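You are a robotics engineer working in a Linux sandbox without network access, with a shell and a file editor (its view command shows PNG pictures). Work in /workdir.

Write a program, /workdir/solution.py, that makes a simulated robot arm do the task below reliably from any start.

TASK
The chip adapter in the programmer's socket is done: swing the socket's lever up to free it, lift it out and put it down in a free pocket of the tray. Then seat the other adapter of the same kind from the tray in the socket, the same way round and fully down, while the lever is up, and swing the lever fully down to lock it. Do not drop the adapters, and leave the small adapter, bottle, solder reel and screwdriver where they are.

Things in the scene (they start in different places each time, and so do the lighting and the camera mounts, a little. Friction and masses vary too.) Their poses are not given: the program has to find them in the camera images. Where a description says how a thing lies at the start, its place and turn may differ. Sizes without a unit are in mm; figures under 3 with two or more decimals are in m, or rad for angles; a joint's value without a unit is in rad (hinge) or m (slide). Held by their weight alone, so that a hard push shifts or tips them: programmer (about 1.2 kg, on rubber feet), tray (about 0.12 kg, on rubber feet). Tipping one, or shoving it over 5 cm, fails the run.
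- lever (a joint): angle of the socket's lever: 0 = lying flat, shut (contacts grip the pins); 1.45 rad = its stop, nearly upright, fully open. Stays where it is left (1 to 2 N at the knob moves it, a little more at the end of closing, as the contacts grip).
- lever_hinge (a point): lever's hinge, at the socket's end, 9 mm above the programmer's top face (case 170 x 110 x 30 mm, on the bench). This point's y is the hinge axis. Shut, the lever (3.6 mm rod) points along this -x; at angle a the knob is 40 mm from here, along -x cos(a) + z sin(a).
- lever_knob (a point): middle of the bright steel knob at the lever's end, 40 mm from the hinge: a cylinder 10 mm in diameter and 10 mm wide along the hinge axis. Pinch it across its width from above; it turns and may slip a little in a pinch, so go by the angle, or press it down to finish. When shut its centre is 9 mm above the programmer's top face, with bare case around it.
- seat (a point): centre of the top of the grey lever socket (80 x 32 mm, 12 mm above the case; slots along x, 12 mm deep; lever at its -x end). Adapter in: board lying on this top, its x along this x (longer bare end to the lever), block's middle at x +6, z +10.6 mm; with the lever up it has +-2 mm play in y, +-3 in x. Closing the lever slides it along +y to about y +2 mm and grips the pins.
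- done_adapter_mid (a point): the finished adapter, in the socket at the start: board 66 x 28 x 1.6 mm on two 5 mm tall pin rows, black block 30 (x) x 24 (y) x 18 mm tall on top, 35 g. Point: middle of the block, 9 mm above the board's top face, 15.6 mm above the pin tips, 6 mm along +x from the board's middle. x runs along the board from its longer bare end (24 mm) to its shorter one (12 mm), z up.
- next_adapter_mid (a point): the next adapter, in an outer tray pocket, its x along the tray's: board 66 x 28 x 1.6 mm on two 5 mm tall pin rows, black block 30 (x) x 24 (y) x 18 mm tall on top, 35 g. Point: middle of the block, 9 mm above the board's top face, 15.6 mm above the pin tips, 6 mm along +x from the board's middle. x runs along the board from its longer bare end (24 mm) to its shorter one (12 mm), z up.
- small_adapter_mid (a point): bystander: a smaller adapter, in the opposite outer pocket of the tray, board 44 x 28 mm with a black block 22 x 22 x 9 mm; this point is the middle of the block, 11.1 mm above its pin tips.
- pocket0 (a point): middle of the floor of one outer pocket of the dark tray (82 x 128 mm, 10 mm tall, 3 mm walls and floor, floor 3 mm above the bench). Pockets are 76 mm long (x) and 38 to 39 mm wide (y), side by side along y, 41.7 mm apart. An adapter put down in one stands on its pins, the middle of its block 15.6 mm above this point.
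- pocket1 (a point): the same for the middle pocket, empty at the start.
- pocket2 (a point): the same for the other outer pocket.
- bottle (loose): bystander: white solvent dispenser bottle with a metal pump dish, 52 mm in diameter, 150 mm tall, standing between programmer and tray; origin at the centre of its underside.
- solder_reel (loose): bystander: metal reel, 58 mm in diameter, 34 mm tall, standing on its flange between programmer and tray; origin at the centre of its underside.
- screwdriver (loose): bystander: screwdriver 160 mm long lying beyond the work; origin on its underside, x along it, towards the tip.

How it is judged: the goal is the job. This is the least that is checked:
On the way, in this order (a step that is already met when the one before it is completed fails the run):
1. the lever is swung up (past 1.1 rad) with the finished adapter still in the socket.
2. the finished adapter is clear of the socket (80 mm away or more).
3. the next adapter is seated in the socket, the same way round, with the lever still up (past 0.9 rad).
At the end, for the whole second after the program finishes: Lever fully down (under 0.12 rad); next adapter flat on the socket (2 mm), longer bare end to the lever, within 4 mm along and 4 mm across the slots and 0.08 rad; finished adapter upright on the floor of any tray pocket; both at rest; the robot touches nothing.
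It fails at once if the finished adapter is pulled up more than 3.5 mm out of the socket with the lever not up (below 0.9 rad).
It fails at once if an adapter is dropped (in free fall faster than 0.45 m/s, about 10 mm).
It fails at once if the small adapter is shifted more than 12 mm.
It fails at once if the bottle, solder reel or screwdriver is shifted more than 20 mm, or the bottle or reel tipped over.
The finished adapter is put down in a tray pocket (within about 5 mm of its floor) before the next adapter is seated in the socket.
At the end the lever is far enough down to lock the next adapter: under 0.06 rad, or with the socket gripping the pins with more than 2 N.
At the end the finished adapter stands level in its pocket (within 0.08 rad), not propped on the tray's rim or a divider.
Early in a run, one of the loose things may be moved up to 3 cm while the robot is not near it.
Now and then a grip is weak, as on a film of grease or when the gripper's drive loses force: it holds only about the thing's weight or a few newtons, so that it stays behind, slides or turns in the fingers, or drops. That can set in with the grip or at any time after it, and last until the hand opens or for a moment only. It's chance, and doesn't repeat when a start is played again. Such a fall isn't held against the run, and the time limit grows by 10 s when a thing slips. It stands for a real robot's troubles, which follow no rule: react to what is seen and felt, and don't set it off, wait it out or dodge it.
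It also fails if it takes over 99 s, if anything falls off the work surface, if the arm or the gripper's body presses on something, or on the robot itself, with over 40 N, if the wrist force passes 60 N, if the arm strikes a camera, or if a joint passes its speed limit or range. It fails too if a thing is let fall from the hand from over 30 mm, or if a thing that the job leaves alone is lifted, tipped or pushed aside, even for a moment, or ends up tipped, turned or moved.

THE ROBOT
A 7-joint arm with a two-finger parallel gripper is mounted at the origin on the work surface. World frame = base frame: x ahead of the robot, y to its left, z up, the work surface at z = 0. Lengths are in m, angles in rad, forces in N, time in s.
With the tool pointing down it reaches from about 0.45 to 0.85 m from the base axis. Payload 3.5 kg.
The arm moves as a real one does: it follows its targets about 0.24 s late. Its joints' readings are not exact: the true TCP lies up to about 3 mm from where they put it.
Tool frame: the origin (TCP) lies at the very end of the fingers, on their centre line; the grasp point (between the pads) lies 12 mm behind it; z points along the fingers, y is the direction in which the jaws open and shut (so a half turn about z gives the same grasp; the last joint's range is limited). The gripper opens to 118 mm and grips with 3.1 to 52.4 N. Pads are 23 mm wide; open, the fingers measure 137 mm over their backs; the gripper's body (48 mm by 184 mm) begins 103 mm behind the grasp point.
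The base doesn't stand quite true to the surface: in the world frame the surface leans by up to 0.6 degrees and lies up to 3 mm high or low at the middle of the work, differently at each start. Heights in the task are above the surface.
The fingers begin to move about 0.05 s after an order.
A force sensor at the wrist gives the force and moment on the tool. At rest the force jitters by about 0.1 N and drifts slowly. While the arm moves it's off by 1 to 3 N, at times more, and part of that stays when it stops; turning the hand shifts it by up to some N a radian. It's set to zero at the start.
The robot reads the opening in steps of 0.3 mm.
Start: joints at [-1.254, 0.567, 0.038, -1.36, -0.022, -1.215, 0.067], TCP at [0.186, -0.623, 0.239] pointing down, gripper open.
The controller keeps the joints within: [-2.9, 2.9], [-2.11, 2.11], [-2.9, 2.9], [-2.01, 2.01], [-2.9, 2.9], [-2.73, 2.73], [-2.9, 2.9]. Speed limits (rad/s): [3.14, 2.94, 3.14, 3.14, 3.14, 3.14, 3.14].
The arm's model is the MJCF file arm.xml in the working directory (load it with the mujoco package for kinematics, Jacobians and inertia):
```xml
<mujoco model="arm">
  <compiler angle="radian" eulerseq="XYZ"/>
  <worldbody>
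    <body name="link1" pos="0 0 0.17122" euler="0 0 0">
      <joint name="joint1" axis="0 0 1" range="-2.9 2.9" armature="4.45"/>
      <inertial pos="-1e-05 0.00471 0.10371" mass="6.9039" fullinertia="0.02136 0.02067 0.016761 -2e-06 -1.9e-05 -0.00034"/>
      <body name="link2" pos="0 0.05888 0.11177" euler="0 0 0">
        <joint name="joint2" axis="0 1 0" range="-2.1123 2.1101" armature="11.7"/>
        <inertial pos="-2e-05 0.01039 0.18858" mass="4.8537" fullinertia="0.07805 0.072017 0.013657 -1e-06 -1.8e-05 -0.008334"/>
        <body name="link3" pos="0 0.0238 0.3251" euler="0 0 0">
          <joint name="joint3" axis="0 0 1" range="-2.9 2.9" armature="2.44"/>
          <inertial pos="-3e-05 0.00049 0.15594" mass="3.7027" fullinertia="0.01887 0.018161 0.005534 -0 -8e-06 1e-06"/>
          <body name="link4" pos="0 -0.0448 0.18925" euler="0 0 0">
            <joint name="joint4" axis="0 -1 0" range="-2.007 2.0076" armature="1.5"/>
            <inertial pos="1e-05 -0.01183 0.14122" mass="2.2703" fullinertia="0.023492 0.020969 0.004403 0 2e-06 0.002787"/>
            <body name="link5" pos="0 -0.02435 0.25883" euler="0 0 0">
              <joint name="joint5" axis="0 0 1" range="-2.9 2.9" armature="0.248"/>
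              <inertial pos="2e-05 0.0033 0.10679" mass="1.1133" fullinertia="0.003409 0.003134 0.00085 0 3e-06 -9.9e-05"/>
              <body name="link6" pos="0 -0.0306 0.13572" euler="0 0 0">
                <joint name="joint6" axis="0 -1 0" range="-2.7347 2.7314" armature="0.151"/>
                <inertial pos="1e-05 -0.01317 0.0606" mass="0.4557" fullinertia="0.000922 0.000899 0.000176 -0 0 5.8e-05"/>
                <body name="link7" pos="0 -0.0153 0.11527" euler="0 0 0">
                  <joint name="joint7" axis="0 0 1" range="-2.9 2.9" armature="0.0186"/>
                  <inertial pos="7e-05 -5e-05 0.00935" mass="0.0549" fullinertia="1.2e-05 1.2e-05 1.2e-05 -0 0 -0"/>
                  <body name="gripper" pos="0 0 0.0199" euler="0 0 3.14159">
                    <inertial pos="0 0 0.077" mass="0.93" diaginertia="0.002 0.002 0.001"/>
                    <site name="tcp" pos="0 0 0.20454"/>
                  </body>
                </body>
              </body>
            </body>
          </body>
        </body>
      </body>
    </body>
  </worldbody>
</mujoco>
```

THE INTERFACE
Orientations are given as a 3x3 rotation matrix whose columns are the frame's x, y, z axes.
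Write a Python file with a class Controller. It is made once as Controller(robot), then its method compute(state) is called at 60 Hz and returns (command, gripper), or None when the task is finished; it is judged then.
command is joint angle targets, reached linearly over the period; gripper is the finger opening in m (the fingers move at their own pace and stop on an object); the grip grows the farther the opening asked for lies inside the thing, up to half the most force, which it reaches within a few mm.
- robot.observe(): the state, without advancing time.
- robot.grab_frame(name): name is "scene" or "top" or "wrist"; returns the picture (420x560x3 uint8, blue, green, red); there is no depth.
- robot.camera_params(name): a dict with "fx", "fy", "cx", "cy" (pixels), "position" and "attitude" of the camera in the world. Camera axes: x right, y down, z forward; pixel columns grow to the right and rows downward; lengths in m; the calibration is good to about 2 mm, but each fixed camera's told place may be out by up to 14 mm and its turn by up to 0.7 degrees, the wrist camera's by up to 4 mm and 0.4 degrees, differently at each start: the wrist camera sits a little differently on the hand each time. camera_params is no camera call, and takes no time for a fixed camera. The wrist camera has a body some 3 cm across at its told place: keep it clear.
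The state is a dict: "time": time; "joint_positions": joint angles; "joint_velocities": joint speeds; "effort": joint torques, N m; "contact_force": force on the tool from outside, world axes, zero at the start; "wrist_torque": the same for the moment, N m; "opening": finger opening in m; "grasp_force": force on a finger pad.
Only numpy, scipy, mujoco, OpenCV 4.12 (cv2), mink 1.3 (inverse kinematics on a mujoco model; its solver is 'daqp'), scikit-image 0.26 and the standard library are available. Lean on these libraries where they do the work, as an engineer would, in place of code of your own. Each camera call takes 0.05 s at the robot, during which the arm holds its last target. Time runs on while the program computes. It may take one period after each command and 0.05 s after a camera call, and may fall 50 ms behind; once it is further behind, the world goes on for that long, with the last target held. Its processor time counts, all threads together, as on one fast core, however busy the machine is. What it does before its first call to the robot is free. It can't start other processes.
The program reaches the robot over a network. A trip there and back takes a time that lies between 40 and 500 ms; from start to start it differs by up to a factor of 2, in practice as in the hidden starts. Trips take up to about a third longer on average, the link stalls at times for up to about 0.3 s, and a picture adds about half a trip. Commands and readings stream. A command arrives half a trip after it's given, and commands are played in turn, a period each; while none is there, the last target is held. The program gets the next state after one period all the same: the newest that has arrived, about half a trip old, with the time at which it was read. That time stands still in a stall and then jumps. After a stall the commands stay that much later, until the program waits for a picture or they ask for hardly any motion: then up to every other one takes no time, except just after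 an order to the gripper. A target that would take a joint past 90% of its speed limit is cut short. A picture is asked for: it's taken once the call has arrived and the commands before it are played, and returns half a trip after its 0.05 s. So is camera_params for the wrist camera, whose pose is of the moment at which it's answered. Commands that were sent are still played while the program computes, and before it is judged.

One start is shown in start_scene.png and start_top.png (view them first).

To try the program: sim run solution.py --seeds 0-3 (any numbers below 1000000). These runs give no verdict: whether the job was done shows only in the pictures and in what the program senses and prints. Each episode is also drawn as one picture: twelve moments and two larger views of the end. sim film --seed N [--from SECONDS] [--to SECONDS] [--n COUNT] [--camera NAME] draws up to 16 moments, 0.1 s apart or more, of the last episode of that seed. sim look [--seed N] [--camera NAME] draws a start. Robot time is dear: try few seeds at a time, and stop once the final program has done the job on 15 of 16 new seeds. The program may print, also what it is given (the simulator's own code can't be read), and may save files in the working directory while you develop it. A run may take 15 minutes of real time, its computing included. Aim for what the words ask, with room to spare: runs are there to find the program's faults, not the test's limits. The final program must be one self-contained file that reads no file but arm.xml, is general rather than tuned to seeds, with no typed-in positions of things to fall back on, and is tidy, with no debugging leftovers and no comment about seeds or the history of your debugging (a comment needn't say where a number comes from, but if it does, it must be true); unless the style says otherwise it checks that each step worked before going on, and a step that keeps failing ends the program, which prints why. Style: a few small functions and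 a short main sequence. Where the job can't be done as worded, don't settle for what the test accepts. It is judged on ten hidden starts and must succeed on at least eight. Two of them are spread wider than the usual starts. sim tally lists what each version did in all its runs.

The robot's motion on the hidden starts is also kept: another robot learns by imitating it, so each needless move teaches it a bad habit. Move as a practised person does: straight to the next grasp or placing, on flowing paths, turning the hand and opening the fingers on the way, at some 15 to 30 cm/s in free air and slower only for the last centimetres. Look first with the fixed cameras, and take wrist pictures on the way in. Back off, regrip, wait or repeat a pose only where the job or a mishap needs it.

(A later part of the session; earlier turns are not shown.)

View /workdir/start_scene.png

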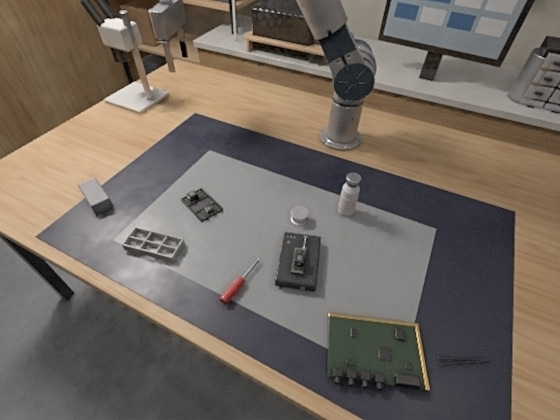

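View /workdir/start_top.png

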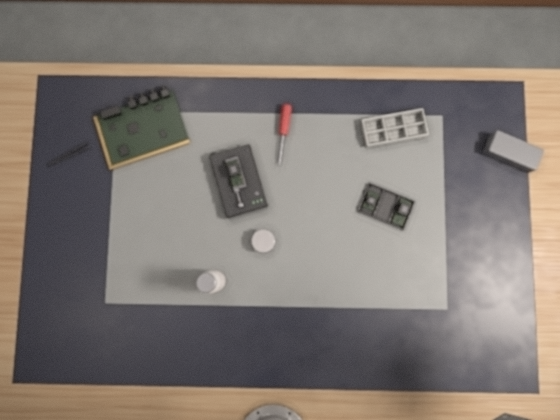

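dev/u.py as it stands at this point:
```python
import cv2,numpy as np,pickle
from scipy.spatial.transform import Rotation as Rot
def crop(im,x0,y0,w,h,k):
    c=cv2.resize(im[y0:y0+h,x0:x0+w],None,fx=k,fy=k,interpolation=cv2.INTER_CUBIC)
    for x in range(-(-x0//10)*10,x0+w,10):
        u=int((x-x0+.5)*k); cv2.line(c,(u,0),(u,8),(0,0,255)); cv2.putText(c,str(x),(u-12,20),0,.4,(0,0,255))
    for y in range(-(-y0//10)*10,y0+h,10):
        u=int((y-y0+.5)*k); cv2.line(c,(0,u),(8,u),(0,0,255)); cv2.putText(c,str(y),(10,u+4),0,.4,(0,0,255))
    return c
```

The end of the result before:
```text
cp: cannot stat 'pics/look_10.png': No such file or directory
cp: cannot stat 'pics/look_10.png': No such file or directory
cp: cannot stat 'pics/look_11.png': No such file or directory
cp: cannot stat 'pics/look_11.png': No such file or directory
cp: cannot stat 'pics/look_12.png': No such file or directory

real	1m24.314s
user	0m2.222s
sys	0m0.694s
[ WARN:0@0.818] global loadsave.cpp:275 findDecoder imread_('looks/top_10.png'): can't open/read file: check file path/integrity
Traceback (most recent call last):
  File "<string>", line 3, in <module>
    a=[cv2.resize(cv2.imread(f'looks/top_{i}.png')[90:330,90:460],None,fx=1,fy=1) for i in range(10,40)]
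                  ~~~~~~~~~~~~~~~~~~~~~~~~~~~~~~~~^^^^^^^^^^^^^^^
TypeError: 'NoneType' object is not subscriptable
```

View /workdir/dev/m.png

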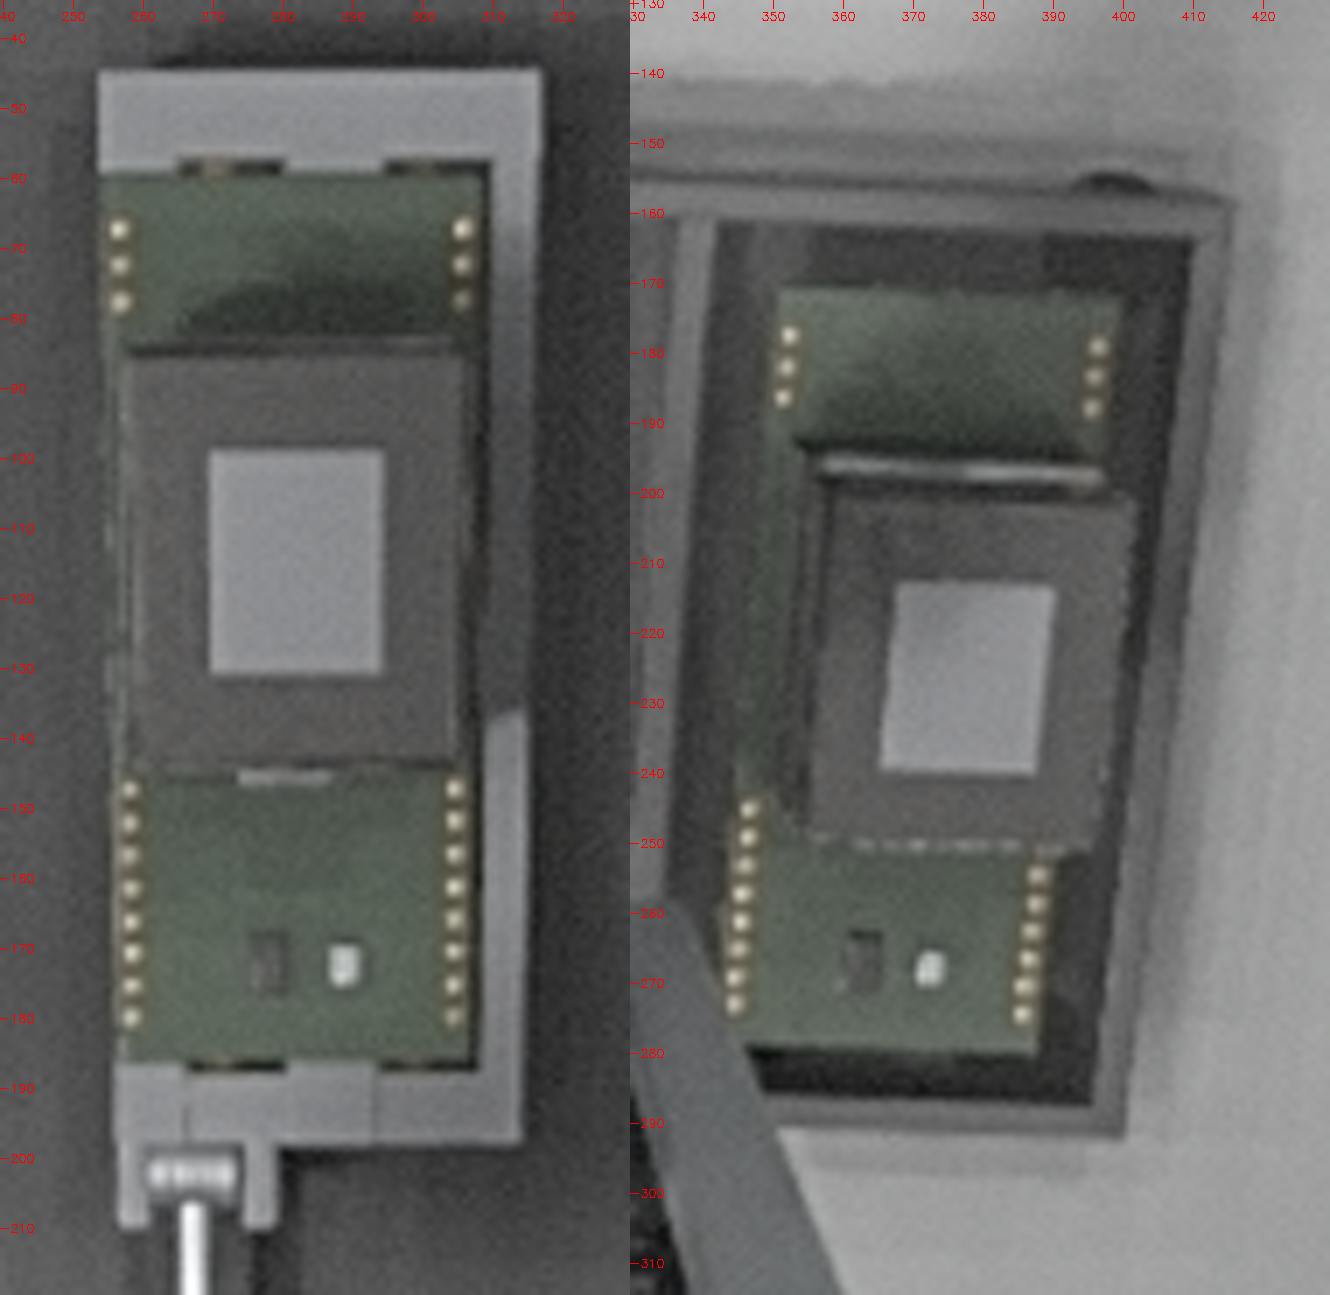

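```bash
cd /workdir; ls pics dev/looks | tr '\n' ' '; sim look --seed 10 --camera top; md5sum dev/looks/* | cut -c1-32 | sort | uniq -d | wc -l; cd dev; cat > sysid.py <<'E'
from u import *
import glob
a=[cv2.imread(f)[90:330,90:460] for f in sorted(glob.glob('looks/top_*.png'))][:25]
cv2.imwrite('m.png',np.vstack([np.hstack(a[i:i+5]) for i in range(0,25,5)]))
D,L=pickle.load(open('p1_s1.pkl','rb'))
t=np.array([l[0]['time'] for l in L]);q=np.array([l[0]['joint_positions'] for l in L]);c=np.array([l[1] for l in L])
from scipy import signal,optimize
for a,b in((0,230),(230,340),(560,670),(670,900),(900,1010)):
  tt=np.arange(b-a)/60
  for j in (0,1,3,5,6):
    if np.ptp(c[a:b,j])<.03: continue
    def f(p):
      y=signal.lsim(([1],[p[2],p[1],1]),c[a:b,j]-c[a,j],tt)[1]
      return np.interp(t[a:b]-t[a]-p[0],tt,y)+c[a,j]-q[a:b,j]
    r=optimize.least_squares(f,[.1,.2,.005],bounds=([0,0,1e-5],1));print(a,j,r.x.round(4),np.abs(r.fun).max().round(5),np.ptp(c[a:b,j]).round(2))
E
python sysid.py
```

View /workdir/dev/m.png

```text
dev/looks: scene_12.png scene_13.png scene_14.png scene_15.png scene_16.png scene_17.png scene_18.png scene_19.png scene_20.png scene_21.png scene_22.png scene_23.png scene_24.png scene_25.png scene_26.png scene_27.png scene_28.png scene_29.png scene_30.png scene_31.png scene_32.png scene_33.png scene_34.png scene_35.png scene_36.png scene_37.png scene_38.png scene_39.png top_13.png top_14.png top_15.png top_16.png top_17.png top_18.png top_19.png top_20.png top_21.png top_22.png top_23.png top_24.png top_25.png top_26.png top_27.png top_28.png top_29.png top_30.png top_31.png top_32.png top_33.png top_34.png top_35.png top_36.png top_37.png top_38.png top_39.png  pics: film_4_0.png film_4_1.png film_4_2.png look_1.png look_10.png look_11.png look_12.png look_13.png look_14.png look_15.png look_16.png look_17.png look_18.png look_19.png look_2.png look_20.png look_21.png look_22.png look_23.png look_24.png look_25.png look_26.png look_27.png look_28.png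 look_29.png look_3.png look_30.png look_31.png look_32.png look_33.png look_34.png look_35.png look_36.png look_37.png look_38.png look_39.png look_4.png look_40.png look_41.png look_42.png look_43.png look_44.png look_45.png look_46.png look_47.png look_48.png look_49.png look_5.png look_50.png look_51.png look_52.png look_53.png look_54.png look_55.png look_56.png look_57.png look_58.png look_59.png look_6.png look_60.png look_61.png look_62.png look_63.png look_64.png look_65.png look_66.png look_7.png look_8.png look_9.png picture: /workdir/pics/look_67.png
27
0 0 [0.8702 0.1832 0.0086] 0.0018 1.53
0 1 [0.7937 0.2606 0.0299] 0.00525 0.39
0 3 [0.8738 0.185  0.0084] 0.00704 0.66
0 5 [0.841  0.2179 0.0146] 0.00689 0.3
0 6 [0.8115 0.2374 0.0199] 0.00227 0.32
230 1 [0.55   0.1216 0.    ] 0.00055 0.09
230 3 [6.167e-01 7.620e-02 2.000e-04] 0.0038 0.08
230 5 [0.5617 0.1204 0.    ] 0.00482 0.18
560 1 [6.000e-01 1.015e-01 1.000e-04] 0.00364 0.13
560 3 [0.5247 0.1674 0.005 ] 0.00015 0.11
560 5 [0.4953 0.1963 0.0099] 0.00043 0.24
670 0 [0.5494 0.1295 0.    ] 0.00491 0.49
670 1 [5.666e-01 1.154e-01 2.000e-04] 0.00425 0.19
670 3 [0.4409 0.239  0.0185] 0.00066 0.32
670 5 [0.4318 0.2482 0.0207] 0.00066 0.13
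670 6 [0.4368 0.2435 0.0193] 0.00025 0.11
900 1 [5.583e-01 1.283e-01 4.000e-04] 0.00053 0.09
900 3 [6.083e-01 9.790e-02 3.000e-04] 0.00392 0.09
900 5 [0.5685 0.1286 0.    ] 0.00451 0.19
```

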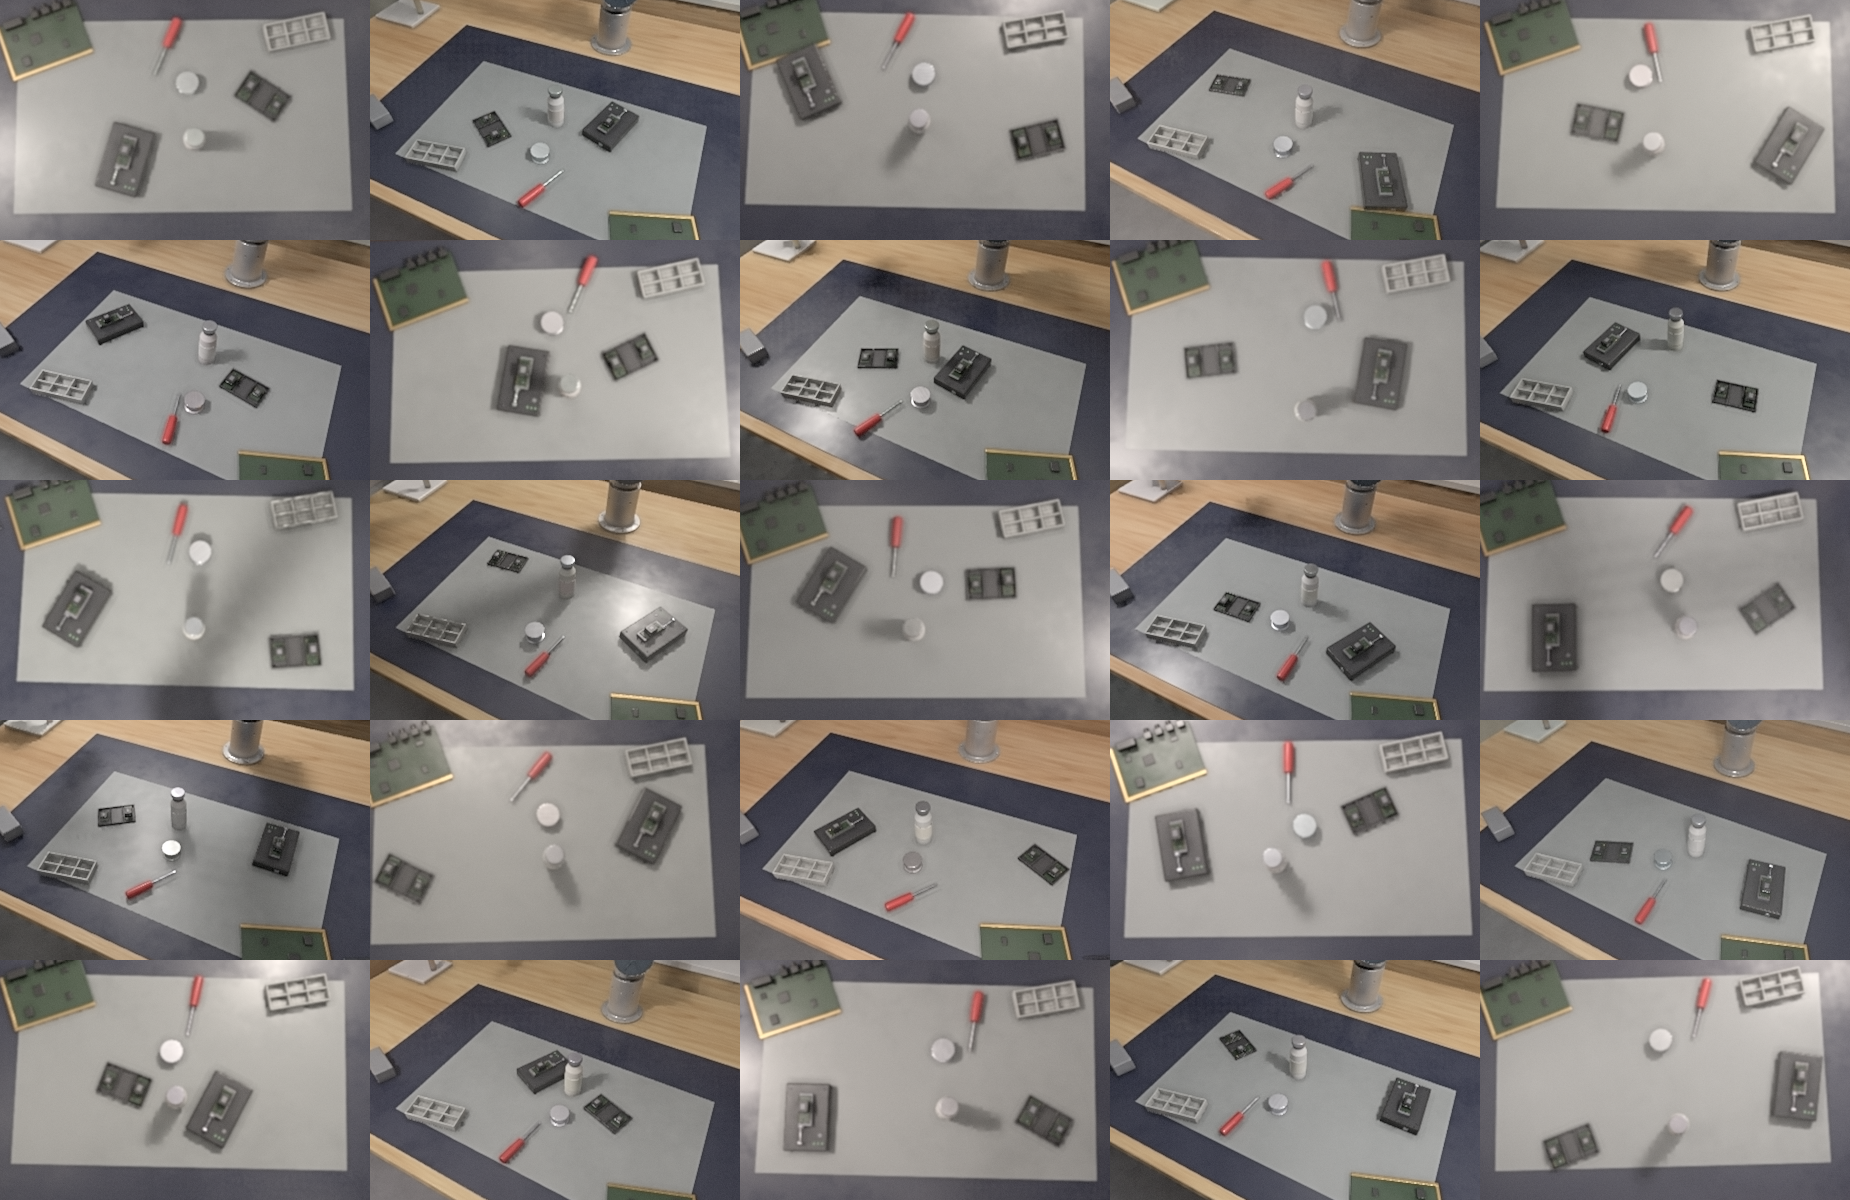

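```bash
cd /workdir; rm dev/looks/*; for i in $(seq 10 39); do cp pics/look_$((2*i-13)).png dev/looks/top_$i.png; cp pics/look_$((2*i-12)).png dev/looks/scene_$i.png; done
cd dev; cat > a_core.py <<'E'
"""Swap the chip adapter in a programmer's lever socket for the next one from the tray.

Things are found by fitting edge models to pictures: roughly with the fixed cameras, then
finely with the wrist camera just before each grasp or placing. Poses are 4x4 matrices.
Lengths are in m, except in the edge models and boxes, which are written in mm.
"""
from collections import namedtuple
from itertools import product

import cv2
import mink
import mujoco
import numpy as np
from scipy.interpolate import BSpline
from scipy.spatial.transform import Rotation, Slerp

cv2.setNumThreads(1)

MM = 1e-3
DT = 1 / 60
X, Y, Z = np.eye(3)


class Failure(Exception):
    """A step did not work and cannot be put right."""


# ---------------------------------------------------------------- geometry

def pose(position=(0, 0, 0), rotvec=(0, 0, 0)):
    T = np.eye(4)
    T[:3, :3] = Rotation.from_rotvec(rotvec).as_matrix()
    T[:3, 3] = position
    return T


inv = np.linalg.inv
norm = np.linalg.norm


def apply(T, points):
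    return np.asarray(points) @ T[:3, :3].T + T[:3, 3]


def raised(T, height):
    return pose(height * Z) @ T


def yaw_of(T):
    return np.arctan2(T[1, 0], T[0, 0])


def tilt_of(T):
    return np.arccos(np.clip(T[2, 2], -1, 1))


def box(T, low, high):
    return T, np.minimum(low, high) * MM, np.maximum(low, high) * MM


def hidden(eye, points, boxes):
    """Which of the points lie behind one of the boxes, seen from the eye."""
    result = np.zeros(len(points), bool)
    for T, low, high in boxes:
        start = apply(inv(T), eye)
        ray = apply(inv(T), points) - start + 1e-12
        a, b = (low - start) / ray, (high - start) / ray
        enter, leave = np.minimum(a, b).max(1), np.maximum(a, b).min(1)
        result |= (enter < leave) & (enter < 0.995)
    return result


# ---------------------------------------------------------------- edge fitting
# A model has one row per edge point: place, tangent, direction of the brighter side,
# picture channel, and how much the edge counts if its contrast is seen reversed.

GREY, GREEN = 0, 1


def edge(a, b, bright, channel=GREY, reverse=0.4, step=3.0):
    a, b = np.array(a, float), np.array(b, float)
    count = max(1, round(norm(b - a) / step))
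    return np.array([[*(a + (b - a) * (i + 0.5) / count) * MM, *(b - a) / norm(b - a), *bright,
                      channel, reverse] for i in range(count)])


def rectangle(x0, x1, y0, y1, z, inside, **style):
    """A level rectangle that is brighter (inside = 1) or darker (-1) than its surround."""
    return np.vstack([edge((x0, y0, z), (x1, y0, z), inside * Y, **style),
                      edge((x0, y1, z), (x1, y1, z), -inside * Y, **style),
                      edge((x0, y0, z), (x0, y1, z), inside * X, **style),
                      edge((x1, y0, z), (x1, y1, z), -inside * X, **style)])


def disc(centre, radius, count=8, **style):
    """A level, bright disc."""
    rows = []
    for angle in np.arange(count) * 2 * np.pi / count:
        out = np.cos(angle) * X + np.sin(angle) * Y
        point, along = centre + radius * out, 0.1 * np.cross(Z, out)
        rows.append(edge(point - along, point + along, -out, **style))
    return np.vstack(rows)


def placed(T, model):
    R = T[:3, :3].T
    return np.hstack([apply(T, model[:, :3]), model[:, 3:6] @ R, model[:, 6:9] @ R, model[:, 9:]])


def sample(image, pixels):
    return cv2.remap(image, pixels.astype(np.float32), None, cv2.INTER_LINEAR,
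                     borderMode=cv2.BORDER_REPLICATE)


def flatten(project, model):
    """Projected edge points and their unit normals, which point to the brighter side."""
    points = project(model[:, :3])
    normal = (project(model[:, :3] + 1e-4 * model[:, 3:6]) - points)[:, ::-1] * (1, -1)
    bright = project(model[:, :3] + 1e-4 * model[:, 6:9]) - points
    normal *= np.where((normal * bright).sum(1) < 0, -1, 1)[:, None]
    return points, normal / (norm(normal, axis=1, keepdims=True) + 1e-12)


def edge_field(image, soft=3.0):
    """The gradient of each channel, scaled so that any clear edge has a length near 1."""
    gx, gy = (cv2.Sobel(image, cv2.CV_32F, *order, scale=1 / 8) for order in ((1, 0), (0, 1)))
    size = np.sqrt(gx * gx + gy * gy)
    scale = cv2.dilate(size, np.ones((3, 3), np.uint8)) + soft
    return gx / scale, gy / scale


class View:
    """A picture, as a grey and a greenness channel, with its camera and what blocks its sight."""

    def __init__(self, picture, params, camera=None, blockers=()):
        self.focal = np.array([params["fx"], params["fy"]])
        self.centre = np.array([params["cx"], params["cy"]])
        self.camera = camera_pose(params) if camera is None else camera
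        self.blockers = list(blockers)
        self.size = np.array(picture.shape[1::-1])
        blue, green, red = cv2.split(picture.astype(np.float32))
        grey = (blue + green + red) / 3
        greenness = 500 * (green - (red + blue) / 2) / (grey + 40)
        self.image = cv2.merge([cv2.GaussianBlur(grey, (0, 0), 0.6),
                                cv2.GaussianBlur(greenness, (0, 0), 1.0)])

    @property
    def eye(self):
        return self.camera[:3, 3]

    def project(self, points):
        local = (points - self.eye) @ self.camera[:3, :3]
        return local[..., :2] / np.maximum(local[..., 2:], 1e-3) * self.focal + self.centre

    def frames(self, pixels):
        return ((pixels > 3) & (pixels < self.size - 4)).all(-1)

    def sees(self, points, boxes=()):
        return self.frames(self.project(points)) & ~hidden(self.eye, points, [*self.blockers, *boxes])


def camera_pose(params):
    T = pose(params["position"])
    T[:3, :3] = params["attitude"]
    return T


def search(view, model, guess, reach, cell, turns=(0,)):
    """Slide and turn a model in the guess's xy plane; return the best pose and its score."""
    def to_cells(points):
        eye = apply(inv(guess), view.eye)
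        return (eye + (points - eye) * eye[2] / (eye[2] - points[:, 2:]))[:, :2] / cell

    outlines = [flatten(to_cells, placed(pose(rotvec=turn * Z), model)) for turn in turns]
    border = int(max(abs(points).max() for points, _ in outlines)) + 2
    nx, ny = np.ceil(np.broadcast_to(reach, 2) / cell).astype(int)
    u, v = np.meshgrid(np.arange(-nx - border, nx + border + 1), np.arange(-ny - border, ny + border + 1))
    pixels = view.project(apply(guess, np.dstack([u, v, 0 * u]) * cell))
    blur = 0.5 * cell * view.focal[0] / norm(view.eye - guess[:3, 3])
    gx, gy = edge_field(sample(cv2.GaussianBlur(view.image, (0, 0), blur), pixels))
    framed = view.frames(pixels)
    responses, best = {}, (guess, -1.0)
    for turn, (points, normal) in zip(turns, outlines):
        total = np.zeros((2 * ny + 1, 2 * nx + 1), np.float32)
        sectors = np.rint(np.arctan2(normal[:, 1], normal[:, 0]) * 8 / np.pi) % 16
        for (i, j), sector, (channel, reverse) in zip(np.rint(points).astype(int) + border, sectors, model[:, 9:]):
            key = sector, channel, reverse
            if key not in responses:
                angle = np.float32(sector * np.pi / 8)
                along = (gx[..., int(channel)] * np.cos(angle) + gy[..., int(channel)] * np.sin(angle)) * framed
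                responses[key] = np.maximum(along, -np.float32(reverse) * along)
            total += responses[key][j:j + 2 * ny + 1, i:i + 2 * nx + 1]
        _, score, _, (i, j) = cv2.minMaxLoc(total / len(model))
        if score > best[1]:
            best = guess @ pose(((i - nx) * cell, (j - ny) * cell, 0), turn * Z), score
    return best


def match_edges(view, model, window):
    """For each edge point: its normal, the offset in pixels to the picture's edge, the contrast."""
    points, normal = flatten(view.project, model)
    steps = np.arange(-window - 1, window + 1.1, 0.5)
    rows = np.arange(len(model))
    profile = sample(view.image, points[:, None] + steps[:, None] * normal[:, None])[rows, :, model[:, 9].astype(int)]
    slope = profile[:, 2:] - profile[:, :-2]
    slope = np.maximum(slope, -model[:, 10:] * slope)
    peak = 1 + (slope[:, 1:-1] * (1 - 0.5 * (steps[2:-2] / window) ** 2)).argmax(1)
    before, top, after = (slope[rows, peak + i] for i in (-1, 0, 1))
    fraction = np.clip((after - before) / np.maximum(2 * top - before - after, 1e-6), -1, 1)
    return normal, steps[peak + 1] + 0.25 * fraction, top


def refine(sights, T, prior, spread, solids=(), windows=(5, 4, 3, 2, 2)):
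    """Fit a pose to (view, model) pairs; return it and the share of visible edges that agree.

    spread gives the pose's likely distance from the prior along and about its own axes.
    solids are the model's own boxes, which hide some of its edges.
    """
    boxes = [box(T, *solid) for solid in solids]
    sights = [(view, model[view.sees(apply(T, model[:, :3]), boxes)]) for view, model in sights]
    if min(len(model) for _, model in sights) < 20:
        return T, 0.0
    for window in windows:
        slopes, offsets, contrasts = [], [], []
        for view, model in sights:
            normal, offset, contrast = match_edges(view, placed(T, model), window)
            points = model[:, :3]
            nudged = [points + 1e-6 * d for d in (X, Y, Z, *(np.cross(axis, points) for axis in (X, Y, Z)))]
            shift = view.project(apply(T, nudged)) - view.project(apply(T, points))
            slopes.append((shift * normal).sum(2).T / 1e-6)
            offsets.append(offset)
            contrasts.append(contrast)
        J, offset, contrast = np.vstack(slopes), np.hstack(offsets), np.hstack(contrasts)
        to_prior = inv(T) @ prior
        pull = np.r_[to_prior[:3, 3], Rotation.from_matrix(to_prior[:3, :3]).as_rotvec()]
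        stiffness = 1 / np.square(spread)
        step = np.zeros(6)
        for tolerance in (window / 2, window / 3, window / 4):
            weight = np.clip(contrast / 6, 0, 1) ** 2 / (1 + ((offset - J @ step) / tolerance) ** 2)
            step = np.linalg.solve((J.T * weight) @ J + np.diag(stiffness), J.T @ (weight * offset) + stiffness * pull)
        T = T @ pose(step[:3], step[3:])
    return T, np.mean((abs(offset - J @ step) < 0.9) & (contrast > 3))


E
cat > b_models.py <<'E'
# ---------------------------------------------------------------- models

def finger_model(opening):
    """The fingers' outlines and black pads, in the tool frame."""
    rows = []
    for side in (-1, 1):
        face, base, back, root = side * (opening / MM / 2 + np.array([0, 2.7, 9.1, 11.1]))
        out = side * Y
        rows += [edge((10.4, base, 0), (10.4, back, 0), Z, reverse=1, step=1),
                 edge((10.4, back, 0), (10.4, root, -95), out, reverse=1, step=5),
                 edge((10, base, -1), (10, base, -63.5), out),
                 edge((-10, face, -1), (10, face, -1), -out),
                 edge((-10, face, -1), (-10, face, -63.5), -out),
                 edge((-10, base, -63.5), (10, base, -63.5), out),
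                 edge((10, face, -1), (10, base, -1), Z, step=1),
                 edge((-10, face, -63.5), (-10, base, -63.5), -X, step=1)]
    return np.vstack(rows)

E
cat >> u.py <<'E'
def overlay(im,view,models,k=3,roi=None):
    c=cv2.resize(im,None,fx=k,fy=k,interpolation=cv2.INTER_CUBIC)
    for m,col in zip(models,[(0,0,255),(255,255,0),(0,255,255),(255,0,255),(255,0,0)]*3):
        for p in view.project(m[:,:3]):
            if abs(p).max()<3000: cv2.circle(c,tuple(int(v) for v in np.rint(((p+.5)*k-.5)*16)),18,col,-1,cv2.LINE_AA,4)
    if roi: c=c[int(roi[1]*k):int(roi[3]*k),int(roi[0]*k):int(roi[2]*k)]
    return c
def show(T): return np.r_[T[:3,3]*1e3,np.degrees(Rot.from_matrix(T[:3,:3]).as_euler('xyz'))].round(2)
np.set_printoptions(suppress=True,linewidth=160)
E
cat > t1.py <<'E'
from u import *
exec(open('a_core.py').read()+open('b_models.py').read())
D,L=pickle.load(open('p1_s1.pkl','rb'))
M=inv(D[3]['T'])@camera_pose(D[3]['c'])
S=[(View(d['im'],d['c'],M),finger_model(d['st']['opening'])) for d in D[2:]]
sp=[.003]*3+[.002]*3
for v,m in S:
    H,s=search(v,m,np.eye(4),.007,.0007); H,q=refine([(v,m)],H,np.eye(4),sp); print(show(H),s,q)
H,q=refine(S,H,np.eye(4),sp); print(show(H),q); M2=inv(H)@M; print(show(M2))
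v=View(cv2.imread('p0_wrist.png'),D[3]['c'],M); m=finger_model(.118); H0,s=search(v,m,np.eye(4),.007,.0007); H0,q=refine([(v,m)],H0,np.eye(4),sp); print('s0',show(H0),s,q)
cv2.imwrite('m.png',np.vstack([overlay(D[2+i]['im'],S[i][0],[placed(H,S[i][1])],3,(0,240,560,420)) for i in (0,6)]))
sock=rectangle(-40,40,-16,16,0,1)
out=[]
for i in (3,4,5,6,7):
    v=View(D[i]['im'],D[i]['c'],D[i]['T']@M2); G=pose((.5074,.1224,.042),.5358*Z)
    T,s=search(v,sock,G,.04,.0015,np.arange(-2,3)*.04);T,q=refine([(v,sock)],T,T,[.01,.01,.005,.001,.001,.1]);print(show(T),s,q)
    if i in(4,5):
      for z in ([-.012] if i==4 else [-.012,-.003]):
        x,y=np.meshgrid(np.arange(90,-110,-.2),np.arange(60,-60,-.2),indexing='ij')
        r=cv2.remap(D[i]['im'],v.project(apply(T,np.dstack([x*MM,y*MM,0*x+z]))).astype('f'),None,cv2.INTER_CUBIC)
        for k in range(0,1000,50): cv2.line(r,(0,k),(600,k),(0,0,160));cv2.putText(r,str(90-k//5),(0,k),0,.4,(0,0,255))
        for k in range(0,600,50): cv2.line(r,(k,0),(k,1000),(0,0,160));cv2.putText(r,str(60-k//5),(k,12),0,.4,(0,0,255))
        out.append(r)
cv2.imwrite('m2.png',np.hstack(out))
E
python t1.py
```

View /workdir/dev/m.png

View /workdir/dev/m2.png

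```text
[-0.84 -3.44 -0.11  0.07 -0.04 -0.06] 0.5569530129432678 0.8070175438596491
[-1.07 -3.5   0.06  0.1  -0.07 -0.01] 0.6226556301116943 0.9022988505747126
[-0.92 -3.5  -0.18  0.1  -0.06  0.02] 0.6126479506492615 0.9137931034482759
[-0.97 -3.43 -0.08  0.05 -0.07  0.03] 0.558394193649292 0.9310344827586207
[-0.79 -3.49 -0.31  0.13 -0.06 -0.01] 0.548551082611084 0.8850574712643678
[-1.38 -3.47  0.64  0.05 -0.02 -0.  ] 0.3984971344470978 0.7471264367816092
[-0.9  -3.49 -0.17  0.09 -0.04 -0.01] 0.5907991528511047 0.9022988505747126
[-0.78 -3.53 -0.34  0.14 -0.04 -0.01] 0.6031346321105957 0.8735632183908046
[-0.72 -3.54 -0.36  0.14 -0.03  0.  ] 0.5762403607368469 0.896551724137931
[-1.23 -3.58  0.37  0.13 -0.03  0.01] 0.6154940128326416 0.8908045977011494
[-1.02 -3.57 -0.15  0.2  -0.22 -0.03] 0.8688147295742232
[  83.24    6.93 -184.66  -15.5     0.21   90.02]
s0 [-1.52  0.37 -0.62  0.17 -0.03 -0.06] 0.6586255431175232 0.8439306358381503
[527.14 119.87  42.9    0.     0.    30.96] 0.7022881507873535 0.881578947368421
[526.75 119.28  41.98   0.    -0.    30.93] 0.7157183885574341 0.9078947368421053
[526.68 118.89  41.44  -0.     0.    30.88] 0.6678134799003601 0.8947368421052632
[526.93 119.22  41.93   0.    -0.    30.89] 0.7086513638496399 0.9605263157894737
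[527.58 119.98  43.57   0.    -0.    30.99] 0.6911783814430237 0.881578947368421
```

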